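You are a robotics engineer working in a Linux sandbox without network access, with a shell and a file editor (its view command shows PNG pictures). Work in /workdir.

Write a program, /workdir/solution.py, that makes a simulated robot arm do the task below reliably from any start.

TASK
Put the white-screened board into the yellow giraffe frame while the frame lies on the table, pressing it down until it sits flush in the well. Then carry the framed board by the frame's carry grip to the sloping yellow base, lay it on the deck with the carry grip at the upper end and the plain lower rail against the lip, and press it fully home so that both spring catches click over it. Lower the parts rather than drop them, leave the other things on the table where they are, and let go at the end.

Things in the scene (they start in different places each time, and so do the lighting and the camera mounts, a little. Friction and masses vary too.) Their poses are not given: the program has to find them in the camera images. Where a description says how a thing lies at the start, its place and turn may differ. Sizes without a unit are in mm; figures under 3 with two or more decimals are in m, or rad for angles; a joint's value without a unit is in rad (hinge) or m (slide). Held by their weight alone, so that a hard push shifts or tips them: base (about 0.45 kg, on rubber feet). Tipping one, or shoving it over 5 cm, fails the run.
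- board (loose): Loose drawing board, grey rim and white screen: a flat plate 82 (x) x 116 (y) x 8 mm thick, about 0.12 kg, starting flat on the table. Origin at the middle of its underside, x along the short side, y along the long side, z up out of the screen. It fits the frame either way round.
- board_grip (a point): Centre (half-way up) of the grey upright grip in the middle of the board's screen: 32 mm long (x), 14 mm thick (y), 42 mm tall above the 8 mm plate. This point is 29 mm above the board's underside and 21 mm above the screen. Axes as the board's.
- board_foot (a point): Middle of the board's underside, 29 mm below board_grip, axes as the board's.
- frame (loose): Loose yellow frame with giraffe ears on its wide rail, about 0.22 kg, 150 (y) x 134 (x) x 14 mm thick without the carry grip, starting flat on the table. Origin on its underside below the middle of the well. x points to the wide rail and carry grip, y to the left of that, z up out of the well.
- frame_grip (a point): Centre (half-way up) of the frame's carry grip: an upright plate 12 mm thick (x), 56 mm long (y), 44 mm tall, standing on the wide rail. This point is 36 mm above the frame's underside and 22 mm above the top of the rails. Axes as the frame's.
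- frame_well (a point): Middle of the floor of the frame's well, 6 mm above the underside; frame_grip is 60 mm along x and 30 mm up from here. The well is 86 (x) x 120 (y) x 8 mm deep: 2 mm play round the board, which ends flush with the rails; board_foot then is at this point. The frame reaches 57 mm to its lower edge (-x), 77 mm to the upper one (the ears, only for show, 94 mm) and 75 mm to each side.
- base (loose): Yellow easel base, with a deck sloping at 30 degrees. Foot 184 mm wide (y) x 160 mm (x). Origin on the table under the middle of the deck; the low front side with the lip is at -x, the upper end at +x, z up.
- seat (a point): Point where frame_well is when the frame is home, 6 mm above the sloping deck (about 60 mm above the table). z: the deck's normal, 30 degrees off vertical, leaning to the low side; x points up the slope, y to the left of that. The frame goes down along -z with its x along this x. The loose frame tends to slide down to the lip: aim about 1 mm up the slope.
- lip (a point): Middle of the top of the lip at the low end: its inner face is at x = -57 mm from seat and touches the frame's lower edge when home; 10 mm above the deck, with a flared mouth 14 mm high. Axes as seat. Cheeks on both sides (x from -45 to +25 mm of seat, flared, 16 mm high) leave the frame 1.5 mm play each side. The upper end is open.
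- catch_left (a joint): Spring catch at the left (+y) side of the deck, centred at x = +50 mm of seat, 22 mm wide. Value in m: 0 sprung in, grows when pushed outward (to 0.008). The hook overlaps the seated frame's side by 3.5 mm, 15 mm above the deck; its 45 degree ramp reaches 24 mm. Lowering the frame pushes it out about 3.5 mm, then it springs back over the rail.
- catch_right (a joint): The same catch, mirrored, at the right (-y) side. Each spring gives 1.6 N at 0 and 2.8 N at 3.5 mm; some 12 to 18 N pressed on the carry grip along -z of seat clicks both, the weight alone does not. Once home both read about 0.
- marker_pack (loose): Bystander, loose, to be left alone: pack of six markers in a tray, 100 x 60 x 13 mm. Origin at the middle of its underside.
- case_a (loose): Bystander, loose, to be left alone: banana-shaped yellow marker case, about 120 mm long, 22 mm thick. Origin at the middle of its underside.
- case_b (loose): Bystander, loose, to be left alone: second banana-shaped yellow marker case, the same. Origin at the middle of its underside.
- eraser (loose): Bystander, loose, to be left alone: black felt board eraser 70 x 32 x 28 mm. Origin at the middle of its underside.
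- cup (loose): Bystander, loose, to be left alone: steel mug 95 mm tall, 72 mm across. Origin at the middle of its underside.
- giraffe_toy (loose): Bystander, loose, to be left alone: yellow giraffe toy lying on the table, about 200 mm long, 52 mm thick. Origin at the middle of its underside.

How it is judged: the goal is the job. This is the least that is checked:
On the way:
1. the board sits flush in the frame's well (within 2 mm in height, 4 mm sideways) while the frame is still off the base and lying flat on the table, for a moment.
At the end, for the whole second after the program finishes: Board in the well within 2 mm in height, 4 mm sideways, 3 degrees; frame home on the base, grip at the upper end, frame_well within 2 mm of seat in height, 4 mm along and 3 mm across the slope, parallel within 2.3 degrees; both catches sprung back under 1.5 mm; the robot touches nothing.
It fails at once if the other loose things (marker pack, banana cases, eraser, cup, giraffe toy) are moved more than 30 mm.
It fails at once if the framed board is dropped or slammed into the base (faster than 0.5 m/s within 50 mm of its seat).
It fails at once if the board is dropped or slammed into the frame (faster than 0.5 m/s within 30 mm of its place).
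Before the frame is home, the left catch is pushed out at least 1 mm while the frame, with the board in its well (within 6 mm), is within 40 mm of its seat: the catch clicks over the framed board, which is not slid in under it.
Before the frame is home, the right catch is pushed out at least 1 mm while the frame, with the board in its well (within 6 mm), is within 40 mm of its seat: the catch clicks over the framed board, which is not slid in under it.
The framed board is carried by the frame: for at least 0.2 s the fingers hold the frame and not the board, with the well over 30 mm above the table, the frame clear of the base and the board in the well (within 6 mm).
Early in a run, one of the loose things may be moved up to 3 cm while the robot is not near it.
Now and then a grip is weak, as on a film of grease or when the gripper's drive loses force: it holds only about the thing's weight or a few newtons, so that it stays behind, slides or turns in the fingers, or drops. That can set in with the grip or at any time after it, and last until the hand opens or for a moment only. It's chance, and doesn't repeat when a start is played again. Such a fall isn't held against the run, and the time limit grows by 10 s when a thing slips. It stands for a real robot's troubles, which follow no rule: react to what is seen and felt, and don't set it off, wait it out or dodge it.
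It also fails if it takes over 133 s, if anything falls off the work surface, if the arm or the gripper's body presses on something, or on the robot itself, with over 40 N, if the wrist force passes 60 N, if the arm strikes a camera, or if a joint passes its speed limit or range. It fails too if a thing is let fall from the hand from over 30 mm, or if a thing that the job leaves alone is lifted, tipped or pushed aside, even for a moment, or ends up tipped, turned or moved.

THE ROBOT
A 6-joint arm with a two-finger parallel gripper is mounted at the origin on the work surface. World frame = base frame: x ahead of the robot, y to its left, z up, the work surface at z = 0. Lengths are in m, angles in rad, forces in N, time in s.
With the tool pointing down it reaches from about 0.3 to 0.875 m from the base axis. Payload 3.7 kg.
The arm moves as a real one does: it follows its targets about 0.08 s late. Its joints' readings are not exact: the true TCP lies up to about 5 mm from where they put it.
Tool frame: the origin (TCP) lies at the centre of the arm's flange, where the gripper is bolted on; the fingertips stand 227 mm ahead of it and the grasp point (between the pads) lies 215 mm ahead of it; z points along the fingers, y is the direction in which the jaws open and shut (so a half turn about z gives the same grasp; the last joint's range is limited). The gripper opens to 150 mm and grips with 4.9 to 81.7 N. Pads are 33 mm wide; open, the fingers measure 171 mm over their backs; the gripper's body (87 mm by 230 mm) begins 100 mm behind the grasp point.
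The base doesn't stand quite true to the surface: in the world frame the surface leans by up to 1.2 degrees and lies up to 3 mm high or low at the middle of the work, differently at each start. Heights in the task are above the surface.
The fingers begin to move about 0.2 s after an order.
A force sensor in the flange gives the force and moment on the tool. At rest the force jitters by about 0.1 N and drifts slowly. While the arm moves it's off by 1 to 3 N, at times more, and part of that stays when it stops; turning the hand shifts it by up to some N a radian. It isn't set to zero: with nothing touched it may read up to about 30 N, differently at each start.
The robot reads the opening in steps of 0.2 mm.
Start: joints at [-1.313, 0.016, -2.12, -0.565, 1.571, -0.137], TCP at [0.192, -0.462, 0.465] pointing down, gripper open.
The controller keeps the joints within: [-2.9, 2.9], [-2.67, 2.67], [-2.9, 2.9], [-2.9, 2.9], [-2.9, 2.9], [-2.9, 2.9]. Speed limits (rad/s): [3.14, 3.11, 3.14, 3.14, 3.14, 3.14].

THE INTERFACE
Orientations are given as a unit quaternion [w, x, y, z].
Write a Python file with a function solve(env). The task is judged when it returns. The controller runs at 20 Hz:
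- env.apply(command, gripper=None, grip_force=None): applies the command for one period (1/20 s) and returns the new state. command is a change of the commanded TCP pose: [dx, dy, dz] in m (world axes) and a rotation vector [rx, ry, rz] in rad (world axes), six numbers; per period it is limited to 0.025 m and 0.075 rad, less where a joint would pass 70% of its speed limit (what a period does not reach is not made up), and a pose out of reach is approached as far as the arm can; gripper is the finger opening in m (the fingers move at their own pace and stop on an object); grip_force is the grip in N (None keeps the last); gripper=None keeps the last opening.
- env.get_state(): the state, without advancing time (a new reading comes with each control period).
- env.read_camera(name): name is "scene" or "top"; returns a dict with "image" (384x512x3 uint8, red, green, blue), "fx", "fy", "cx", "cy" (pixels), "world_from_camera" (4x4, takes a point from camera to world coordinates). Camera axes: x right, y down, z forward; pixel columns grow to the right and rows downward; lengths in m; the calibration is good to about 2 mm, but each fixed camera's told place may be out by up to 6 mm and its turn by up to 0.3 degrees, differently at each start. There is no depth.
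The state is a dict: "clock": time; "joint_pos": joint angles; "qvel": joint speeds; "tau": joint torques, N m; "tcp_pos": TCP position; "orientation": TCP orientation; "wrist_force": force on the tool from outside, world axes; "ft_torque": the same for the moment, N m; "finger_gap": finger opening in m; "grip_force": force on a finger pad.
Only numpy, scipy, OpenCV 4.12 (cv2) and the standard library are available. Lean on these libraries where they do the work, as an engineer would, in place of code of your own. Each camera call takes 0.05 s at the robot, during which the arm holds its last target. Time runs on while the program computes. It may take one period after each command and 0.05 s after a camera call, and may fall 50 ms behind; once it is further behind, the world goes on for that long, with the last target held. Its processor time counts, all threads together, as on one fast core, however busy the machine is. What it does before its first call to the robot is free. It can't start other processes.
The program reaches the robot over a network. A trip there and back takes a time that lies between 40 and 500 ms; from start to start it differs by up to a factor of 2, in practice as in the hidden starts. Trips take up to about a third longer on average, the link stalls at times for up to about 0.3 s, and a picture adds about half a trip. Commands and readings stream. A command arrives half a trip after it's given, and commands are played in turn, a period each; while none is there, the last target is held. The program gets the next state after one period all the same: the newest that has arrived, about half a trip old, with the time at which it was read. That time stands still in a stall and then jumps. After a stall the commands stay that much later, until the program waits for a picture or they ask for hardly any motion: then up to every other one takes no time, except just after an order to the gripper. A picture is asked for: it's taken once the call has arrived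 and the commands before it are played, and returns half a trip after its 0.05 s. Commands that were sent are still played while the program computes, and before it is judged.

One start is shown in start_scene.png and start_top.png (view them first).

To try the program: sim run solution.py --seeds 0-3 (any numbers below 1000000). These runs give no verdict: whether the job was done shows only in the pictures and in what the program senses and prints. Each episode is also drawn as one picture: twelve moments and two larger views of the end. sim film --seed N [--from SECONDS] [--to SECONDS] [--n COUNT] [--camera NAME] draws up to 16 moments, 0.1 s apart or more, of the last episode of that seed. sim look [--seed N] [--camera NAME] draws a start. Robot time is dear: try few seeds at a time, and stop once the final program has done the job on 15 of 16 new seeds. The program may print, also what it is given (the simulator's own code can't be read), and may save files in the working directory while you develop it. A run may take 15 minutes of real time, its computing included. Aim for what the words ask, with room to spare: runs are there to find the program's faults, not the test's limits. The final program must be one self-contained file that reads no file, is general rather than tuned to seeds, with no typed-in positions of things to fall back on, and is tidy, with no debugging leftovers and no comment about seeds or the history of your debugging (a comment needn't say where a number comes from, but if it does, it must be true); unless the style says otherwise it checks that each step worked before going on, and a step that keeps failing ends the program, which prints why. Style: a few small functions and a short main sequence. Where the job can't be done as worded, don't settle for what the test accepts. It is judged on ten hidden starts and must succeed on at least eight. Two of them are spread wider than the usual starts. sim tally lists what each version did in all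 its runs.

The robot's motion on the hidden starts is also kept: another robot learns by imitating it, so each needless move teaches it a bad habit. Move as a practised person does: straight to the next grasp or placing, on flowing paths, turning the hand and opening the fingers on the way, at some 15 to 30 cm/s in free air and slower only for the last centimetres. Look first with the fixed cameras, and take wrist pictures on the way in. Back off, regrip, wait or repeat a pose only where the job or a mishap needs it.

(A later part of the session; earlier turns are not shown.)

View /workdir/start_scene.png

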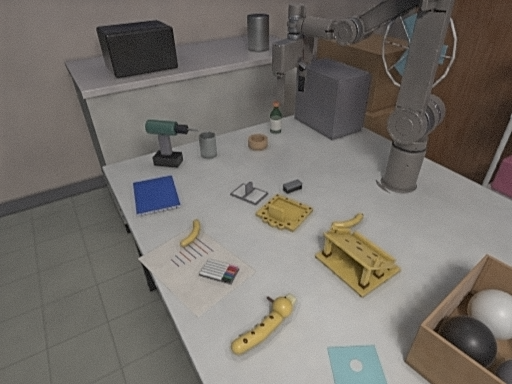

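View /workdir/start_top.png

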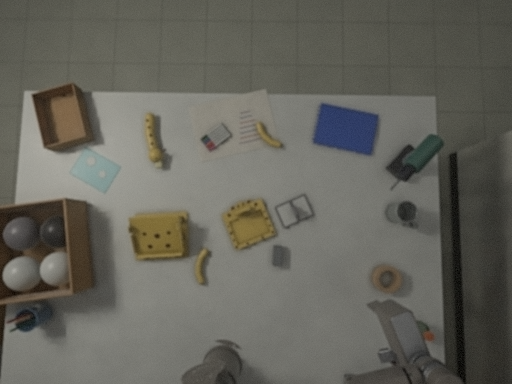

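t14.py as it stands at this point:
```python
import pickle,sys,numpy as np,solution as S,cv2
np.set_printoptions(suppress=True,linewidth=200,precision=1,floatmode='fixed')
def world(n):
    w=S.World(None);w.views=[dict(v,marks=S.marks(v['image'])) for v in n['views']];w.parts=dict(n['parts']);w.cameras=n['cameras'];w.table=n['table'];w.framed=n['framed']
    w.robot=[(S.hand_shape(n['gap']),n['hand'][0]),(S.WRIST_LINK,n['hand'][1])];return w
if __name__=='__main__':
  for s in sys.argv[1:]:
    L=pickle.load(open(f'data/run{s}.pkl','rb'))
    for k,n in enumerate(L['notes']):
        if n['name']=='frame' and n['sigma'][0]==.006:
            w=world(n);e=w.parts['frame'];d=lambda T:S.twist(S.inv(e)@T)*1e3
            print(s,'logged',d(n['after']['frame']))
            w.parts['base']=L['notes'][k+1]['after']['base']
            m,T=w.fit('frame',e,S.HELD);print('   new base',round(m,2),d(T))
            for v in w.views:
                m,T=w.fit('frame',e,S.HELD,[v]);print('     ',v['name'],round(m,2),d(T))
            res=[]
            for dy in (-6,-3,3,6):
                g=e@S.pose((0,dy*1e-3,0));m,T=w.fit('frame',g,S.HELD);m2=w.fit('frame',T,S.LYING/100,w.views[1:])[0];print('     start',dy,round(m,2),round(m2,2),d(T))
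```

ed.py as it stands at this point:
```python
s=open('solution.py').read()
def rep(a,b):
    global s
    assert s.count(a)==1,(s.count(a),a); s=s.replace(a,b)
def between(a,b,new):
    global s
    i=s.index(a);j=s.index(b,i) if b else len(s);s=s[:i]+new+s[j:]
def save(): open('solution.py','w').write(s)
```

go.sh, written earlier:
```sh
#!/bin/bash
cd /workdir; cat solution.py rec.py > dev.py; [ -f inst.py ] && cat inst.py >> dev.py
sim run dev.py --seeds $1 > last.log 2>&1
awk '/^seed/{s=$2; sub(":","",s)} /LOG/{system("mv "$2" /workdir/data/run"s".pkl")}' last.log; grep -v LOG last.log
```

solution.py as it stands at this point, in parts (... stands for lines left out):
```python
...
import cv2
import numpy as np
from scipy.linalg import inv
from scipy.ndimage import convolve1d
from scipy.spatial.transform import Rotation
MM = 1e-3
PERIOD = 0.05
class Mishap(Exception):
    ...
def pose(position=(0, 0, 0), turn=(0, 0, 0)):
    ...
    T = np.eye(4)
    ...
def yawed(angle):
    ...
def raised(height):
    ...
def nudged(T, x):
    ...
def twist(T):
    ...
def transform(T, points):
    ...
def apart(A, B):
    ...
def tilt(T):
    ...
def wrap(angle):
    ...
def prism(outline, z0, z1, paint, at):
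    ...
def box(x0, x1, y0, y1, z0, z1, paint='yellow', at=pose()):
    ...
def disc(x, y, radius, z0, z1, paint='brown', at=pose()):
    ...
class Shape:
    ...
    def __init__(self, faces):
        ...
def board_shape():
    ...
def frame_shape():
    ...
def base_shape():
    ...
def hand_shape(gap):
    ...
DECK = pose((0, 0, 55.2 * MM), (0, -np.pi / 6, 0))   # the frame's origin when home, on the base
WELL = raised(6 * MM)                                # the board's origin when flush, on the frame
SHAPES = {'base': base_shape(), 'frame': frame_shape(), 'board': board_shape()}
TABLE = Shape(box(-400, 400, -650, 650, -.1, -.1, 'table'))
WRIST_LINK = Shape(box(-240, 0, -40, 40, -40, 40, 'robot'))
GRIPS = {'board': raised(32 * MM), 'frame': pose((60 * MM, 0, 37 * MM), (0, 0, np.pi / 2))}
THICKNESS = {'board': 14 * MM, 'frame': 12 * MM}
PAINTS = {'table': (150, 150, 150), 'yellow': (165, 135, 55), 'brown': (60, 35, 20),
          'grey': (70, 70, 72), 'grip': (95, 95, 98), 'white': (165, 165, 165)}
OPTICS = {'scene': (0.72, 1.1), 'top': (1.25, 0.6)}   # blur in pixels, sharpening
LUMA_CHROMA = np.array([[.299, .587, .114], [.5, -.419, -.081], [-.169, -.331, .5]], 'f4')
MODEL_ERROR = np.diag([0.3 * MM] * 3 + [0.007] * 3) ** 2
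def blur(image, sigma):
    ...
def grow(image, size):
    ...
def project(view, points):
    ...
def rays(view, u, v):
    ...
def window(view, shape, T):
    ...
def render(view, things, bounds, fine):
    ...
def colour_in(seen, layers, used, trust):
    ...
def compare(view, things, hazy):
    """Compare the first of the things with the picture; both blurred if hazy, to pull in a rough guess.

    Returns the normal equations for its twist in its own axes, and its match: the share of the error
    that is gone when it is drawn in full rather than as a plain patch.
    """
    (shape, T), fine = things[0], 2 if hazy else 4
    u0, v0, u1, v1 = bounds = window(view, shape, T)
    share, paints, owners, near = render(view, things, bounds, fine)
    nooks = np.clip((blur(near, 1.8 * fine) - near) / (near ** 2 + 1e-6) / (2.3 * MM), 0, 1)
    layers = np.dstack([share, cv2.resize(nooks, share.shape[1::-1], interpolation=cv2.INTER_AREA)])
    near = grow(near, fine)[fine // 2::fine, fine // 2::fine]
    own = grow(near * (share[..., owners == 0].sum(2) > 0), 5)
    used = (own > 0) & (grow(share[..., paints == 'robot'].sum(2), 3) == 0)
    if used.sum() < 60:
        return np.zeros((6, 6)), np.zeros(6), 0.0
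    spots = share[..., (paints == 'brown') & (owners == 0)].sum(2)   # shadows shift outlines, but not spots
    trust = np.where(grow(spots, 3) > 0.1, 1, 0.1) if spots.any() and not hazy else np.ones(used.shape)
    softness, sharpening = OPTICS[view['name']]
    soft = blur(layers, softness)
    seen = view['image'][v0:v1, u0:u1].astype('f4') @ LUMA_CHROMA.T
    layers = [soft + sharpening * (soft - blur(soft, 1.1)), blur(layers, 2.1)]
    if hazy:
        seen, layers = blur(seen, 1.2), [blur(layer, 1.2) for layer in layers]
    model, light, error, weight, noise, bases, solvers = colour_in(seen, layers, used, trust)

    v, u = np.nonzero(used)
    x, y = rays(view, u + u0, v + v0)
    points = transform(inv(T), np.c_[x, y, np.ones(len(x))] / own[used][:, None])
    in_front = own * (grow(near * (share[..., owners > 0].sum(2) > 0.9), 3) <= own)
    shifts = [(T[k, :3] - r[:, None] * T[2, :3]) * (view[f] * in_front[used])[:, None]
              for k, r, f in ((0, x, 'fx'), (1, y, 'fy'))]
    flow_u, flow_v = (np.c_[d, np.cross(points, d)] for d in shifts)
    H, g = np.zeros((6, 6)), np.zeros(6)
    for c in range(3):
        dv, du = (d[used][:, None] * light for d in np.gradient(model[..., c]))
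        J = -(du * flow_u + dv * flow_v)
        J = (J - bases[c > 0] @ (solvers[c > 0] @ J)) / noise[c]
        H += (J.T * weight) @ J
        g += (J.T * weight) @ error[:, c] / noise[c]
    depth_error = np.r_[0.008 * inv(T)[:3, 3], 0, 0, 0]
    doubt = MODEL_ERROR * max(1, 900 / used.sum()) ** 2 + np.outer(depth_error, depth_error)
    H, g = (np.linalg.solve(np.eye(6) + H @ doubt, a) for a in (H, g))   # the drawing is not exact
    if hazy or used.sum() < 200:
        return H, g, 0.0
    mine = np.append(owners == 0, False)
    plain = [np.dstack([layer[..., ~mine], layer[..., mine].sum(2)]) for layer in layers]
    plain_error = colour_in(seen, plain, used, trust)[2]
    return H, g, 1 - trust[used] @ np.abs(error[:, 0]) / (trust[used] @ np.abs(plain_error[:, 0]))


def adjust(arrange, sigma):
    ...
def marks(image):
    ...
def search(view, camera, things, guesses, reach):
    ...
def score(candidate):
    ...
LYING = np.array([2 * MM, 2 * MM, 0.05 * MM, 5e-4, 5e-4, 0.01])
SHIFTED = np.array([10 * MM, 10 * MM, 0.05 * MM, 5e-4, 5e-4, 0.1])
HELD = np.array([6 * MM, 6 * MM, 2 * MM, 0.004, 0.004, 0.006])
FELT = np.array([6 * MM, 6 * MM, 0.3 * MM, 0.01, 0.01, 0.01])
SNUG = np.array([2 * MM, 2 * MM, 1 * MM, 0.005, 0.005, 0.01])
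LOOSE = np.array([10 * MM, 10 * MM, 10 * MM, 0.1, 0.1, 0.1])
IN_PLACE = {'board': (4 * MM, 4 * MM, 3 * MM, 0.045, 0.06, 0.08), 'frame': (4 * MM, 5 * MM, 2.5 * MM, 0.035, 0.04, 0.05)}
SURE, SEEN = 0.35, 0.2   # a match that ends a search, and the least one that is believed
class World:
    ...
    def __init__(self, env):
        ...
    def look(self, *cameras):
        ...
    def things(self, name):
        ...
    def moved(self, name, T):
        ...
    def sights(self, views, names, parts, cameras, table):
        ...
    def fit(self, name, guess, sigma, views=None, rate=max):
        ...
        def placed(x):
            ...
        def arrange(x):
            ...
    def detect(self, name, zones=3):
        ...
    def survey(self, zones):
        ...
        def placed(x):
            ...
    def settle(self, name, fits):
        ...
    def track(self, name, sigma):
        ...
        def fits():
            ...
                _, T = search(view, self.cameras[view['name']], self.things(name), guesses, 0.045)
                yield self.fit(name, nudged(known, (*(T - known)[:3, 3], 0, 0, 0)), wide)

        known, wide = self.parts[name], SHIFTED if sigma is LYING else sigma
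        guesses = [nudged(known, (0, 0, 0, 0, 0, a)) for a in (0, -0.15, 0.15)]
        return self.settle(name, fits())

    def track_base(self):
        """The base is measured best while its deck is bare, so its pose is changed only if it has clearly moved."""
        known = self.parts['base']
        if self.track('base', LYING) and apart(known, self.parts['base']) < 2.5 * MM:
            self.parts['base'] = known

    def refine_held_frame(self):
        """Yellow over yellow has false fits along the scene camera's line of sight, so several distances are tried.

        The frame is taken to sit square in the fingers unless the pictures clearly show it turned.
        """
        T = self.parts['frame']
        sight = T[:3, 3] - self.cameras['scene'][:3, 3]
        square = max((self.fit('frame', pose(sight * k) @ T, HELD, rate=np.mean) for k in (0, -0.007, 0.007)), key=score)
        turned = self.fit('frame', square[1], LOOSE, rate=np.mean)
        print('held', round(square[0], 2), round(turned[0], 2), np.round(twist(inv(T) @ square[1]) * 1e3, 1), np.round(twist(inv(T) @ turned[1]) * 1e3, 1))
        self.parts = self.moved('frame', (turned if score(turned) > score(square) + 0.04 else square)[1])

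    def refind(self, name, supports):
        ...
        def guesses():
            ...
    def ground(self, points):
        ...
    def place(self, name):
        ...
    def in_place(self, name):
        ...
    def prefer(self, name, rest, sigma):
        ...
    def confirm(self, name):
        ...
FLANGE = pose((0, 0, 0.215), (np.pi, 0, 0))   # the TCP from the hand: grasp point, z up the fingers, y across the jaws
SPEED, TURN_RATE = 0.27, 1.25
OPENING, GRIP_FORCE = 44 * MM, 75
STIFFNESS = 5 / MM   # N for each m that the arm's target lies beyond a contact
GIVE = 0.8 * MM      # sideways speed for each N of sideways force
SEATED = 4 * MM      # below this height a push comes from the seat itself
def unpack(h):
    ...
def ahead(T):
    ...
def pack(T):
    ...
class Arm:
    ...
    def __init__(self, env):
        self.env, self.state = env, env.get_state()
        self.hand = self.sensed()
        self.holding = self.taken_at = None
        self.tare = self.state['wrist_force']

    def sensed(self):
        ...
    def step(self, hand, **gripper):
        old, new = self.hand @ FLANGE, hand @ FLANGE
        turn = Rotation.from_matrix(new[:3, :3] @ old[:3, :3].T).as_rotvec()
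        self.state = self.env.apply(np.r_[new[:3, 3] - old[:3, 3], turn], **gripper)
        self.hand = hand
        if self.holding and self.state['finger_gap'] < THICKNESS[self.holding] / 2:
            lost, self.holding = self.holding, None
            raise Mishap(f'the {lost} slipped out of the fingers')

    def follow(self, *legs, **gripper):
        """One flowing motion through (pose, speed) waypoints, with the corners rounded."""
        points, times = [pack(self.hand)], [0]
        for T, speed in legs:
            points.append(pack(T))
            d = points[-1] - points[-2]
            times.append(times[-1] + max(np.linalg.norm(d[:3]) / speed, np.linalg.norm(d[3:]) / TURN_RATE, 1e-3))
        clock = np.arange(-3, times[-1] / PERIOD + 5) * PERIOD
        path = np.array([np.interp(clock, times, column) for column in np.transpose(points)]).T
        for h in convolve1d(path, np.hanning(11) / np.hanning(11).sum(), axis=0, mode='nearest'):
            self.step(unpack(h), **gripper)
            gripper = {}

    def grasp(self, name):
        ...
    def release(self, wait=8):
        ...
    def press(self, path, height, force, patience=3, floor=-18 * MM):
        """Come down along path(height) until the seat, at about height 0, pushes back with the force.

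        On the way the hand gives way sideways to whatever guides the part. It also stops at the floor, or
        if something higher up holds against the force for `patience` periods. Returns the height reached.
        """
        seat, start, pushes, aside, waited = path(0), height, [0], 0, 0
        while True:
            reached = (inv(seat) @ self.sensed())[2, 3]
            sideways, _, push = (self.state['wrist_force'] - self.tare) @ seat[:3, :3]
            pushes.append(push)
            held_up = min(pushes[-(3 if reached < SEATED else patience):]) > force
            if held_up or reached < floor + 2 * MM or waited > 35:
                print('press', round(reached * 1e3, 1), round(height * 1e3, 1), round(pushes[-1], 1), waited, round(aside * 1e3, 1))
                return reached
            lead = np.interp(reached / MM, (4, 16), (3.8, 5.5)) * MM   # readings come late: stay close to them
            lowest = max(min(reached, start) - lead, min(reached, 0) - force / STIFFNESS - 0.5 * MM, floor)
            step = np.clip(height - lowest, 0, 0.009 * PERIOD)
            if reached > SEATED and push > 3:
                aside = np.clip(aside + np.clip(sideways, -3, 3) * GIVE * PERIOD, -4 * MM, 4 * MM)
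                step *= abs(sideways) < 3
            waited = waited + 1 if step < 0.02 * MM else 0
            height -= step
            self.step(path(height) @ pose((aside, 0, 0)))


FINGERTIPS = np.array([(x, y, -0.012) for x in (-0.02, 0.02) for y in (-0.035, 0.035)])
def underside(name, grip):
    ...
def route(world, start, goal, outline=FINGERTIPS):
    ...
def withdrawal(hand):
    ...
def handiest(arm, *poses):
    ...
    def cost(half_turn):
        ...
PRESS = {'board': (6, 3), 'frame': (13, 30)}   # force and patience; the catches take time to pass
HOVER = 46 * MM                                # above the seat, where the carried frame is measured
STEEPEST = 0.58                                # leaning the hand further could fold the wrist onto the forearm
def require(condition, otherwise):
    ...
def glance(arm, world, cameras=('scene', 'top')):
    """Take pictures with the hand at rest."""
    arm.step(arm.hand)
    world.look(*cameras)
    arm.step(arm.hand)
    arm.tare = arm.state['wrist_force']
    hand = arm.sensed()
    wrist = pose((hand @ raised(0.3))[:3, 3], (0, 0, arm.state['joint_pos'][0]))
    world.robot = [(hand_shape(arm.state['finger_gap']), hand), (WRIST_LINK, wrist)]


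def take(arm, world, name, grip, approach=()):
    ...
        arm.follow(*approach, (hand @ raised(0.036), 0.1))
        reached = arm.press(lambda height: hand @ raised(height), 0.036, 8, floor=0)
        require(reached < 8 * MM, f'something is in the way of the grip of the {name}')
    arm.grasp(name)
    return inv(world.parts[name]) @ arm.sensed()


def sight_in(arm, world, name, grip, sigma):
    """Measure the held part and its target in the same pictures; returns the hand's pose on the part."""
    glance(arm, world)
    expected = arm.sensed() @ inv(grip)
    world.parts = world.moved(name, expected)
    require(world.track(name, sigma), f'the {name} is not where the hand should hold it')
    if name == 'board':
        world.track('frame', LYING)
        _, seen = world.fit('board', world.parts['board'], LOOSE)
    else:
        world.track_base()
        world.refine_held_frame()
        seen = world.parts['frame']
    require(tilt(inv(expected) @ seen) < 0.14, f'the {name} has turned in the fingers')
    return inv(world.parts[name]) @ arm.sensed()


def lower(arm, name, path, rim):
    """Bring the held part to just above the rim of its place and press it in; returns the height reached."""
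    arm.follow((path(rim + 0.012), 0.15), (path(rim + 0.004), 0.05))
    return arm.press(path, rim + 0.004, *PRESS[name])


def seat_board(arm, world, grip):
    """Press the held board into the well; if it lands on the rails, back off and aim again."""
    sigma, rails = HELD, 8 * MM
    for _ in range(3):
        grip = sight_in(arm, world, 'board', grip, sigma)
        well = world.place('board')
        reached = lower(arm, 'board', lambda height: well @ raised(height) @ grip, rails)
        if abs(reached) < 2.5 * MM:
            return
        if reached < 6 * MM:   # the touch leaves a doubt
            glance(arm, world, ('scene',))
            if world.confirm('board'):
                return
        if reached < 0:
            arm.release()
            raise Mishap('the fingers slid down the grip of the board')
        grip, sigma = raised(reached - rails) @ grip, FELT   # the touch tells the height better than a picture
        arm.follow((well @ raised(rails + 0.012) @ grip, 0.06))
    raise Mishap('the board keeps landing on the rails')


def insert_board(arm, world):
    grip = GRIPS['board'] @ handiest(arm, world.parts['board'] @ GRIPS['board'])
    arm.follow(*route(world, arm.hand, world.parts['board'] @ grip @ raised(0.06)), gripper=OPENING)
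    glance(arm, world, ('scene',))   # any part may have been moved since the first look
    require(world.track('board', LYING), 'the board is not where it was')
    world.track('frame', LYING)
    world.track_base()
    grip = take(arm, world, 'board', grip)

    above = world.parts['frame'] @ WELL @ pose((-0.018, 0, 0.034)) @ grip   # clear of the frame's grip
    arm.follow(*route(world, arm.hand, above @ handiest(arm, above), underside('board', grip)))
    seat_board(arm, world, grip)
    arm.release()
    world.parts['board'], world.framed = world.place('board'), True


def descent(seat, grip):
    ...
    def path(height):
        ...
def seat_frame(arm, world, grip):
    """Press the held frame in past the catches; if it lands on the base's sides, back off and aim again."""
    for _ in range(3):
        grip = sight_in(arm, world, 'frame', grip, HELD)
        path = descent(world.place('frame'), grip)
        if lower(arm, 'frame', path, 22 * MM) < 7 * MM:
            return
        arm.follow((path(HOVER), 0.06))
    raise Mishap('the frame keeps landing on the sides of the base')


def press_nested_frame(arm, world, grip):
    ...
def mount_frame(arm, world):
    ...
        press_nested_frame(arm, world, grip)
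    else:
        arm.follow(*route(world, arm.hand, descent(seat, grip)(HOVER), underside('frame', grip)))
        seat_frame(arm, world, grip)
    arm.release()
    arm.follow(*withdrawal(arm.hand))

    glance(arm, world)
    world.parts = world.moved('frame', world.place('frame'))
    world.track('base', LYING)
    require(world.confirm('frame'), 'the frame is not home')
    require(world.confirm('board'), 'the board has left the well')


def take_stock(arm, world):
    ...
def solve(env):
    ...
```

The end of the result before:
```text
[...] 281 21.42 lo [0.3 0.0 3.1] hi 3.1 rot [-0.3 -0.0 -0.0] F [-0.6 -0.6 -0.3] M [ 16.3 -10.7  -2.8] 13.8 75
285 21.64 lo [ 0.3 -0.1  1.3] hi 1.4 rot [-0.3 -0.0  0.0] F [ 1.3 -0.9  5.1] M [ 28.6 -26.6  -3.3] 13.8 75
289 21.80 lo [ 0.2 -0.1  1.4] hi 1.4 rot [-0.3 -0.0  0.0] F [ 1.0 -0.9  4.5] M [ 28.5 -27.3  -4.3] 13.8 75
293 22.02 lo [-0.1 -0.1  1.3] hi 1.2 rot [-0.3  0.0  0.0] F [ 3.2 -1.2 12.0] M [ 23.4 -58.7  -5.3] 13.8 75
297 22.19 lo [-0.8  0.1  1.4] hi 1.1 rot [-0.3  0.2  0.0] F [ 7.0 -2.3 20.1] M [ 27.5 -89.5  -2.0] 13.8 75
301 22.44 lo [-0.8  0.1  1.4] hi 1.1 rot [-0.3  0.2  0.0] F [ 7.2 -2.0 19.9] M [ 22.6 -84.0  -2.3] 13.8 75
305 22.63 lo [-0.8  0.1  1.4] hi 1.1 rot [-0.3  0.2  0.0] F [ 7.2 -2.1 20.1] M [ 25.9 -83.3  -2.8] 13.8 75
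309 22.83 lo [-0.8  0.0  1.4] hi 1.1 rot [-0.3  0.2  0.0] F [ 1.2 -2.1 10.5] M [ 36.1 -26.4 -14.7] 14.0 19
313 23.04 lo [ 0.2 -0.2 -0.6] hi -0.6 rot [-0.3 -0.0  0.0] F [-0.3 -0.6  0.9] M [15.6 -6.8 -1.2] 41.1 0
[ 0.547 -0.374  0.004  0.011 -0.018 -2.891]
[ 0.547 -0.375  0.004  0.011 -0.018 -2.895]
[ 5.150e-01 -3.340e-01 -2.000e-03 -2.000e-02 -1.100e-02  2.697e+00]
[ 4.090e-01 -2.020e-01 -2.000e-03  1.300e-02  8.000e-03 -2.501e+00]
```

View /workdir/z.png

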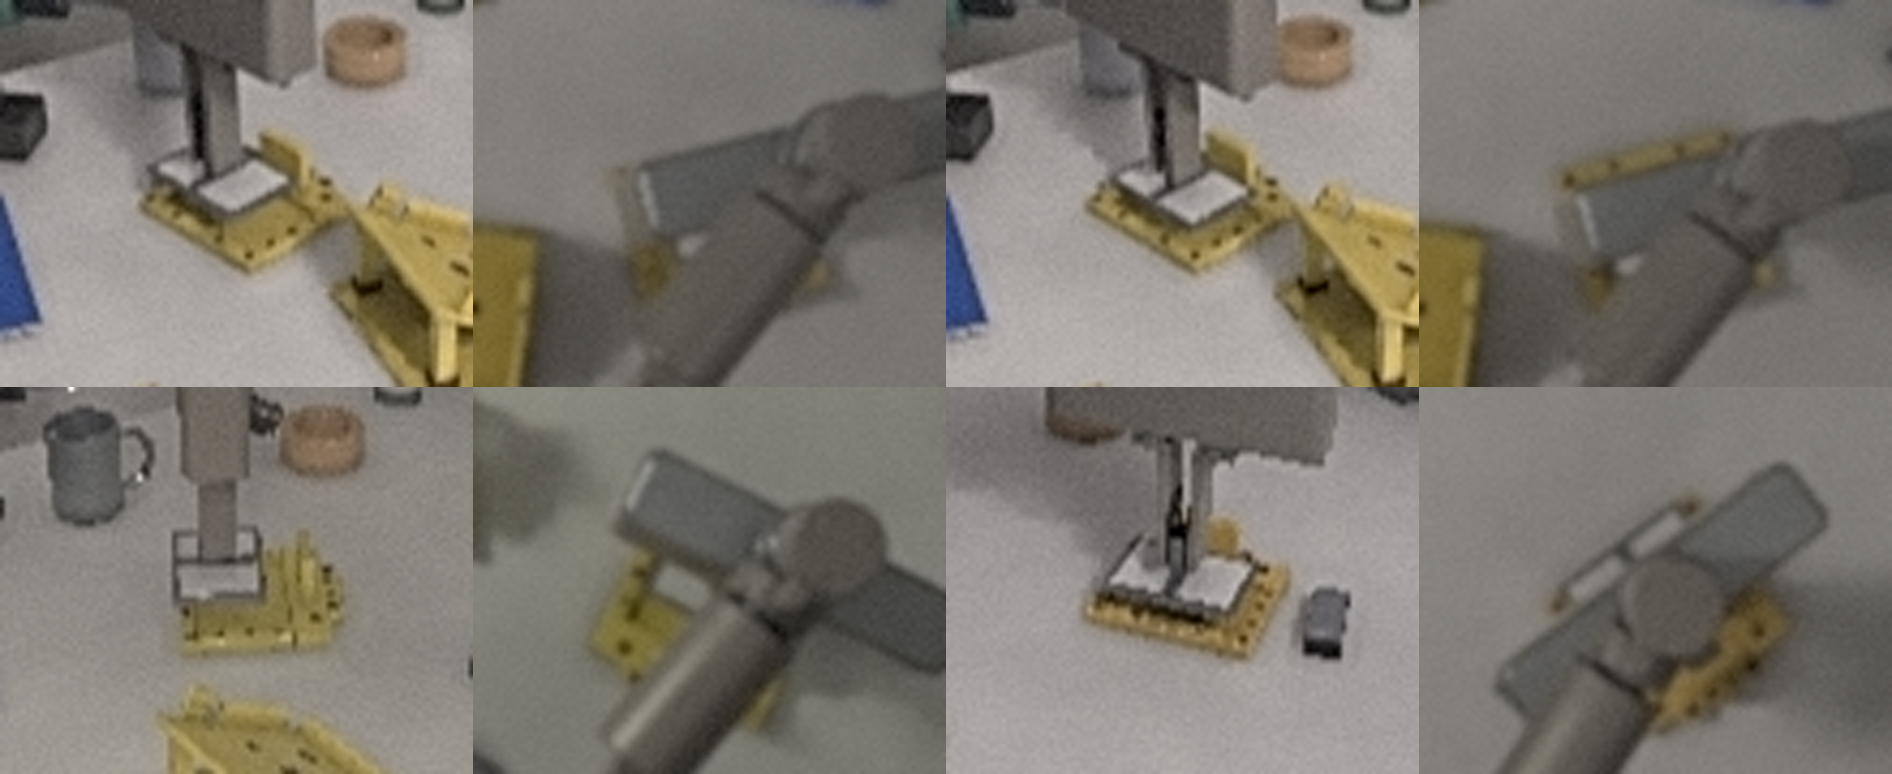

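```bash
cd /workdir && export OMP_NUM_THREADS=1 OPENBLAS_NUM_THREADS=1; cat > t16.py <<'E'
from t14 import *
oc=S.colour_in;px=[]
def ci(seen,layers,used,trust): px.append(used.sum());return oc(seen,layers,used,trust)
S.colour_in=ci
R={5:-.2,6:1,7:0,8:-.6,9:-2.3,10:-3.3,11:1.6,12:1.9,13:-.2,14:0,15:.3,16:2.1,130:-.9,17:2,18:.6,19:-2.1,20:2,21:-.1}
for s,r in R.items():
    L=pickle.load(open(f'data/run{s}.pkl','rb'))
    k,n=[(k,n) for k,n in enumerate(L['notes']) if n['name']=='board' and n['sigma'][0]==.006][0]
    w=world(n);e=w.parts['board'];d=lambda T:S.twist(S.inv(e)@T)[2]*1e3;T0=n['after']['board']
    del px[:];m=S.compare(*w.sights(w.views,['board'],w.moved('board',T0),w.cameras,w.table)[1],False)[2]
    print(s,'truth %.1f'%(d(T0)-r+.3),'logged %.1f'%d(T0),'px',px[:1],'match %.2f'%m,'scene only %.1f'%d(w.fit('board',e,S.HELD,w.views[:1])[1]))
E
python3 t16.py
```

```text
5 truth -2.0 logged -2.5 px [np.int64(394)] match 0.32 scene only -0.4
6 truth 0.4 logged 1.1 px [np.int64(444)] match 0.41 scene only -0.7
7 truth -2.2 logged -2.5 px [np.int64(278)] match 0.25 scene only 0.3
8 truth 1.7 logged 0.8 px [np.int64(139)] match 0.00 scene only 1.7
9 truth 1.0 logged -1.6 px [np.int64(197)] match 0.00 scene only -0.7
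10 truth 4.1 logged 0.5 px [] match 0.00 scene only 0.5
11 truth 0.2 logged 1.5 px [np.int64(122)] match 0.00 scene only 0.2
12 truth -2.0 logged -0.4 px [] match 0.00 scene only -0.4
13 truth -0.0 logged -0.5 px [] match 0.00 scene only -0.5
14 truth -0.2 logged -0.5 px [] match 0.00 scene only -0.5
15 truth 1.4 logged 1.4 px [np.int64(104)] match 0.00 scene only -0.0
16 truth -1.2 logged 0.6 px [np.int64(81)] match 0.00 scene only -0.1
130 truth -0.4 logged -1.6 px [np.int64(208)] match 0.35 scene only -0.2
17 truth -6.0 logged -4.3 px [np.int64(279)] match 0.59 scene only -2.0
18 truth 0.4 logged 0.7 px [np.int64(93)] match 0.00 scene only -0.7
19 truth 0.7 logged -1.7 px [np.int64(173)] match 0.00 scene only -0.4
20 truth 0.6 logged 2.3 px [] match 0.00 scene only 2.3
21 truth 2.6 logged 2.2 px [np.int64(708)] match 0.28 scene only -0.6
```

```bash
cd /workdir && export OMP_NUM_THREADS=1 OPENBLAS_NUM_THREADS=1; python3 - <<'E'
from ed import *
rep("    if used.sum() < 60:\n","    if used.sum() < 240:   # a sliver misleads\n")
rep("    if hazy or used.sum() < 200:\n","    if hazy:\n")
between("    def track_base(self):","    def refine_held",'''    def track_target(self, name):
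        """A part is measured best before the hand is over it, so its pose is changed only if it has clearly moved."""
        known = self.parts[name]
        if self.track(name, LYING) and apart(known, self.parts[name]) < 2.5 * MM:
            self.parts[name] = known

''')
rep('''        world.track('frame', LYING)
        _, seen''','''        world.track_target('frame')
        _, seen''')
rep("        world.track_base()\n        world.refine","        world.track_target('base')\n        world.refine")
rep("    world.track_base()\n    grip = take","    world.track_target('base')\n    grip = take")
rep('''        self.tare = self.state['wrist_force']
''','''        self.rest = self.hardest = self.state   # readings at the last rest, and at the hardest push since
''')
rep('''        self.hand = hand
        if self.holding''','''        self.hand = hand
        self.hardest = max(self.hardest, self.state, key=lambda state: state['wrist_force'][2])
        if self.holding''')
rep("(self.state['wrist_force'] - self.tare)","(self.state['wrist_force'] - self.rest['wrist_force'])")
rep("    arm.tare = arm.state['wrist_force']\n","    arm.rest = arm.hardest = arm.state\n")
rep('''    def follow(''','''    def touched(self, T):
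        """The point in the x-y plane of T where the hardest push came from."""
        force, moment = (self.hardest[key] - self.rest[key] for key in ('wrist_force', 'ft_torque'))
        moment = moment + np.cross(self.hardest['tcp_pos'] - T[:3, 3], force)
        return np.cross(T[:3, 2], moment) @ T[:3, :2] / max(force @ T[:3, 2], 1)

    def follow(''')
rep('''def sight_in(arm, world, name, grip, sigma):''','''def sight_in(arm, world, name, grip, sigma=HELD, cameras=('scene', 'top')):''')
rep('''    glance(arm, world)
    expected''','''    glance(arm, world, cameras)
    expected''')
rep("sight_in(arm, world, 'frame', grip, HELD)","sight_in(arm, world, 'frame', grip)")
between("def seat_board","def insert_board",'''def seat_board(arm, world, grip):
    """Press the held board into the well; returns the height reached.

    If it lands on a rail, the touch tells its height and the side that caught, and it is aimed again.
    """
    grip, aim, rails = sight_in(arm, world, 'board', grip), np.zeros(2), 8 * MM
    for _ in range(4):
        well = world.place('board') @ pose((*aim, 0))
        reached = lower(arm, 'board', lambda height: well @ raised(height) @ grip, rails)
        if reached < 5 * MM:
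            return reached
        grip = raised(reached - rails) @ grip
        arm.follow((well @ raised(rails + 0.008) @ grip, 0.06))
        side = arm.touched(well) / (41 * MM, 58 * MM)
        print('side', side)
        aim -= 1.5 * MM * (side / np.abs(side).max()) ** 3
        grip = sight_in(arm, world, 'board', grip, FELT, ('scene',))
    raise Mishap('the board keeps landing on the rails')


''')
rep('''    seat_board(arm, world, grip)
    arm.release()
''','''    reached = seat_board(arm, world, grip)
    arm.release()
    if abs(reached) > 2.5 * MM:   # the touch leaves a doubt
        glance(arm, world, ('scene',))
        require(world.confirm('board'), 'the board is not flush')
''')
rep("arm.follow((path(rim + 0.012), 0.15), (path(rim + 0.004), 0.05))","arm.follow((path(rim + 0.008), 0.12), (path(rim + 0.004), 0.05))")
save()
E
./go.sh 20,18,19,22-24 | grep -v "free\|peaks"
```

```text
seed 20: ran (38.37 s, 4.48 s of it while the program computed)
  printed:
    2.6 #0 survey [0.53 0.55 0.64 0.65 0.41 0.61] [-0.0001 -0.0112 -0.0087] 3.19791972380233
    6.8 #71   track board [0.63] [ 0.1 -0.   0.   0.  -0.   3.6]
    6.9 #71   track frame [0.46, 0.46] [20.5  3.9  0.  -0.   0.  -5. ]
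    6.9 #71   track base [0.53] [ 0.4  0.2 -0.  -0.  -0.   0.7]
    13.0 #169   track board [0.52] [ 6.6  5.6  2.4 -0.5 -0.4 -2.5]
    13.1 #169   track frame [0.39] [ 0.7  0.7  0.   0.   0.  -3.2]
    14.8 #202 press 10.0 5.4 10.0 0 0.0
    15.5 #215 side [0.1116 0.8689]
    16.2 #217   track board [0.64] [ 1.   1.3  0.  -0.3  4.1 -3.7]
    16.3 #217   track frame [0.43] [ 0.3 -0.2  0.  -0.   0.  -3.3]
    19.2 #274 press 1.1 -1.7 11.0 7 0.0
    27.8 #407   track frame [0.33, 0.34, -0.0, 0.32] [  2.  -16.6  -2.8  -2.6   0.1  -9.1]
    27.9 #407   track base [0.44] [-0.  -0.2 -0.  -0.  -0.   0.5]
    28.7 #407 held 0.32 0.31 [ 0.3  0.2  0.3 -0.2  0.2 -1.6] [ 0.1  0.3  0.1  3.2 -0.7 -4.8]
    33.3 #500 press 0.7 -3.1 19.4 3 0.4
    36.2 #527   track base [0.47] [-0.1 -2.3 -0.   0.  -0.  -0.4]
    36.7 #527 confirm frame 0.29 0.28
    36.7 #527 error frame [ 1.   2.5 -0.3  2.3  0.3 -0.7]
    36.9 #527 confirm board 0.46 0.46
    36.9 #527 error board [-0.8 -0.4  0.8 -2.4 -1.9 -6.3]
    36.9 #527 Done: the framed board is home on the base.
    qmin [-2.7623 -2.562 ] peak 34.487827506858075
seed 18: ran (41.58 s, 2.89 s of it while the program computed)
  printed:
    2.8 #0 survey [0.65 0.54 0.68 0.56 0.46 0.7 ] [-0.0001  0.0044 -0.0157] 2.381816619871171
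    7.0 #68   track board [0.67] [-0.3  0.  -0.  -0.   0.  -0.6]
    7.0 #68   track frame [0.54] [ 0.1  0.1  0.  -0.   0.  -0.7]
    7.2 #68   track base [0.65, 0.66] [16.4 -2.6 -0.   0.  -0.1 -0.6]
    13.7 #165   track board [0.44] [-1.2  2.8 -0.8  2.5 -1.1 -4. ]
    13.8 #165   track frame [0.53] [ 0.4  0.7  0.  -0.   0.  -7.3]
    16.2 #210 press 7.6 3.5 12.6 0 -0.3
    16.8 #223 side [ 0.5079 -0.855 ]
    17.8 #225   track board [0.46] [-0.9 -1.9 -0.   9.8  0.6 -1.8]
    17.8 #225   track frame [0.47] [ 0.4  0.3  0.  -0.1  0.  -5.3]
    21.5 #298 press 0.3 -1.7 14.2 13 0.0
    29.9 #432   track frame [0.47] [ 1.4  0.5 -0.  -2.8 -2.8 -7.1]
    30.0 #432   track base [0.57] [-0.  -0.1 -0.   0.  -0.  -2.6]
    30.5 #432 held 0.44 0.45 [ 0.2  0.2  0.1 -0.9 -2.3 -3.7] [ 0.6  0.1  0.4 -1.5 -9.6 -5.2]
    36.4 #551 press 0.7 -3.0 18.7 0 -2.6
    39.5 #578   track base [0.58] [ 0.3 -0.1 -0.   0.  -0.1 -1.7]
    39.8 #578 confirm frame 0.4 0.4
    39.8 #578 error frame [ 0.3  2.4  0.5  2.9 -1.8 -1.4]
    40.0 #578 confirm board 0.62 0.52
    40.0 #578 error board [-0.2  0.6  0.9  1.4 -1.1  6.9]
    40.0 #578 Done: the framed board is home on the base.
    qmin [-2.5078 -1.9789] peak 28.722325331578357
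seed 19: ran (33.98 s, 4.25 s of it while the program computed)
  printed:
    2.3 #0 survey [0.6  0.51 0.63 0.52 0.4  0.61] [ 0.0005  0.0089 -0.0073] 3.128178127701506
    5.8 #54   track board [0.59] [-0.   0.5  0.   0.  -0.  -1.7]
    5.9 #54   track frame [0.32, 0.34, 0.34] [ 21.5 -18.4   0.    0.1   0.    0.4]
    5.9 #54   track base [0.54] [ 0.5  0.4 -0.   0.  -0.  -0.4]
    11.0 #129   track board [0.43] [-2.1 -0.3 -0.4 -0.7  0.  -1.6]
    11.5 #129   track frame [0.2, 0.01, 0.03] [ 0.8  0.4  0.  -0.  -0.  -3.7]
    14.8 #192 press -0.5 -2.2 8.0 2 0.0
    23.0 #321   track frame [0.35, 0.35, 0.03] [ 2.8  1.5 -1.8 -2.4 -0.1 -3.2]
    23.3 #321   track base [0.45] [-0.1 -0.2 -0.   0.1 -0.1 -3.1]
    23.9 #321 held 0.35 0.34 [ 0.1  0.   0.  -1.1 -0.3 -1.3] [ 0.1 -0.   0.  -2.  -1.2 -2.4]
    28.9 #421 press -0.2 -3.3 19.3 1 0.1
    32.0 #448   track base [0.46] [ 0.5 -1.8 -0.   0.   0.  -6.7]
    32.2 #448 confirm frame 0.42 0.42
    32.2 #448 error frame [ 0.4  2.6 -0.2  5.5 -0.3  5.4]
    32.5 #448 confirm board 0.49 0.49
    32.5 #448 error board [-1.1 -1.6  0.3  3.7 -2.7  3.7]
    32.5 #448 Done: the framed board is home on the base.
    qmin [-2.6882 -2.0025] peak 24.822798602991654
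seed 22: ran (36.36 s, 3.74 s of it while the program computed)
  printed:
    2.8 #0 survey [0.51 0.65 0.63 0.67 0.41 0.65] [-0.0001 -0.0049  0.0086] 4.397485413757139
    6.1 #48   track board [0.61] [-0.2  0.2 -0.  -0.  -0.  -1. ]
    6.1 #48   track frame [0.65] [ 0.1  0.  -0.  -0.   0.  -0.1]
    6.1 #48   track base [0.5] [-0.1 -0.1 -0.   0.  -0.   0.6]
    12.2 #142   track board [0.44] [ 5.  -1.1  0.8  3.8 -1.5 -4.5]
    12.3 #142   track frame [0.53] [ 0.2 -0.5 -0.  -0.  -0.  -1.2]
    15.1 #196 press 3.4 -0.3 14.8 0 0.0
    16.4 #207 confirm board 0.53 0.51
    16.4 #207 error board [ 0.6 -0.5 -0.  -0.2 -2.4 -6.4]
    23.2 #316   track frame [0.4] [ 0.5  0.2 -1.1  0.5 -1.4 -2.8]
    23.3 #316   track base [0.35] [-0.1 -0.8 -0.  -0.  -0.   0.1]
    23.9 #316 held 0.4 0.4 [ 0.   0.1 -0.   0.6 -1.  -1.8] [ 0.2  0.2  0.   3.6 -4.6 -4.3]
    31.4 #467 press -10.6 -13.7 26.7 0 0.2
    34.5 #494   track base [0.34, 0.34, 0.04] [-1.  -1.4 -0.   0.   0.  -1.2]
    34.8 #494 confirm frame 0.43 0.43
    34.8 #494 error frame [-0.2  1.9 -0.2 -1.2  3.7 -3.4]
    34.9 #494 confirm board 0.58 0.55
    34.9 #494 error board [-1.6  0.6  1.1 -8.3  0.1 -6.6]
    34.9 #494 Done: the framed board is home on the base.
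    qmin [-2.5144 -2.2201] peak 32.67382011435394
seed 23: ran (37.19 s, 3.79 s of it while the program computed)
  printed:
    2.8 #0 survey [0.41 0.48 0.56 0.62 0.44 0.69] [-0.     -0.0042  0.0057] 6.642532265724153
    7.3 #77   track board [0.57] [-0.2  0.2 -0.  -0.  -0.  -9.9]
    7.3 #77   track frame [0.37] [ 0.2  0.3 -0.   0.  -0.  -5.1]
    7.7 #77   track base [0.28, 0.35, 0.36] [-13.3 -11.3  -0.1  -0.   -0.   -0.4]
    13.2 #161   track board [0.39] [ 2.2  4.1 -0.9  2.7 -3.3 -6. ]
    13.3 #161   track frame [0.37] [ 0.1 -0.6  0.   0.  -0.   6.3]
    15.3 #202 press 7.9 3.6 13.1 0 -0.2
    16.0 #215 side [-1.0611  0.0584]
    16.8 #217   track board [0.55] [-1.7 -2.5 -0.  -2.   0.8 -0.2]
    16.8 #217   track frame [0.37] [ 1.7  0.8 -0.   0.  -0.   0.6]
    20.0 #279 press 0.3 -1.7 18.2 10 0.0
    26.8 #388   track frame [0.52] [-2.3 -0.1  2.1 -1.3 -1.6 -2.7]
    27.2 #388   track base [0.33, 0.33, 0.32] [-0.4  1.1  0.   0.  -0.  -6.8]
    27.8 #388 held 0.37 0.35 [ 0.2 -0.   0.1 -0.7 -1.6 -1.1] [  0.6  -0.3   0.3  -5.2 -15.3   2.7]
    32.5 #482 press 1.6 -2.2 19.5 0 1.5
    35.2 #509   track base [0.47] [ 1.3  1.7  0.  -0.  -0.1 -3.1]
    35.5 #509 confirm frame 0.47 0.44
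    35.5 #509 error frame [-0.4 -1.3 -0.3  0.9 -2.8  1. ]
    35.7 #509 confirm board 0.69 0.68
    35.7 #509 error board [ 0.4 -0.2  1.5 -4.   1.4  2. ]
    35.7 #509 Done: the framed board is home on the base.
    qmin [-2.4957 -1.8471] peak 31.31442104712397
seed 24: ran (34.09 s, 3.08 s of it while the program computed)
  printed:
    2.8 #0 survey [0.51 0.6  0.62 0.58 0.48 0.52] [ 0.0001  0.0153 -0.0139] 5.831566628982942
    7.3 #75   track board [-0.01, -0.01, 0.55] [-14.7 -17.3  -0.3   0.1  -0.    8. ]
    7.3 #75   track frame [0.43] [ 0.4 -0.2 -0.   0.   0.  -0.4]
    7.4 #75   track base [0.49] [-0.1 -0.5  0.  -0.   0.  -1. ]
    12.6 #154   track board [0.52] [-0.8  1.1 -0.5 -2.  -2.2  0.5]
    12.7 #154   track frame [0.49] [ 0.6 -0.   0.   0.  -0.  -4.4]
    16.2 #222 press -0.7 -2.4 8.3 1 0.0
    23.7 #343   track frame [0.53] [-3.1 -1.   1.6  1.2 -0.6 -0.1]
    23.7 #343   track base [0.4] [-0.3  0.1 -0.   0.  -0.  -2. ]
    24.1 #343 held 0.41 0.41 [ 0.2  0.2  0.5  0.3 -0.6 -0.4] [ 0.2  0.1 -0.   7.1 -5.8 -0.1]
    29.4 #449 press -0.8 -3.9 15.0 0 -0.5
    32.0 #476   track base [0.5] [ 0.1 -0.1  0.  -0.  -0.  -0.5]
    32.3 #476 confirm frame 0.46 0.44
    32.3 #476 error frame [ 1.  -0.9 -1.3  2.5 -2.4  2.4]
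    32.6 #476 confirm board 0.45 0.45
    32.6 #476 error board [-1.8  2.6  1.5  0.6 -1.4  1.8]
    32.6 #476 Done: the framed board is home on the base.
    qmin [-2.681  -1.9603] peak 21.204904831558018
seed 18 drawn, picture: /workdir/pics/film_50_18.png
seed 19 drawn, picture: /workdir/pics/film_50_19.png
seed 20 drawn, picture: /workdir/pics/film_50_20.png
seed 22 drawn, picture: /workdir/pics/film_50_22.png
seed 23 drawn, picture: /workdir/pics/film_50_23.png
seed 24 drawn, picture: /workdir/pics/film_50_24.png
6 run
```

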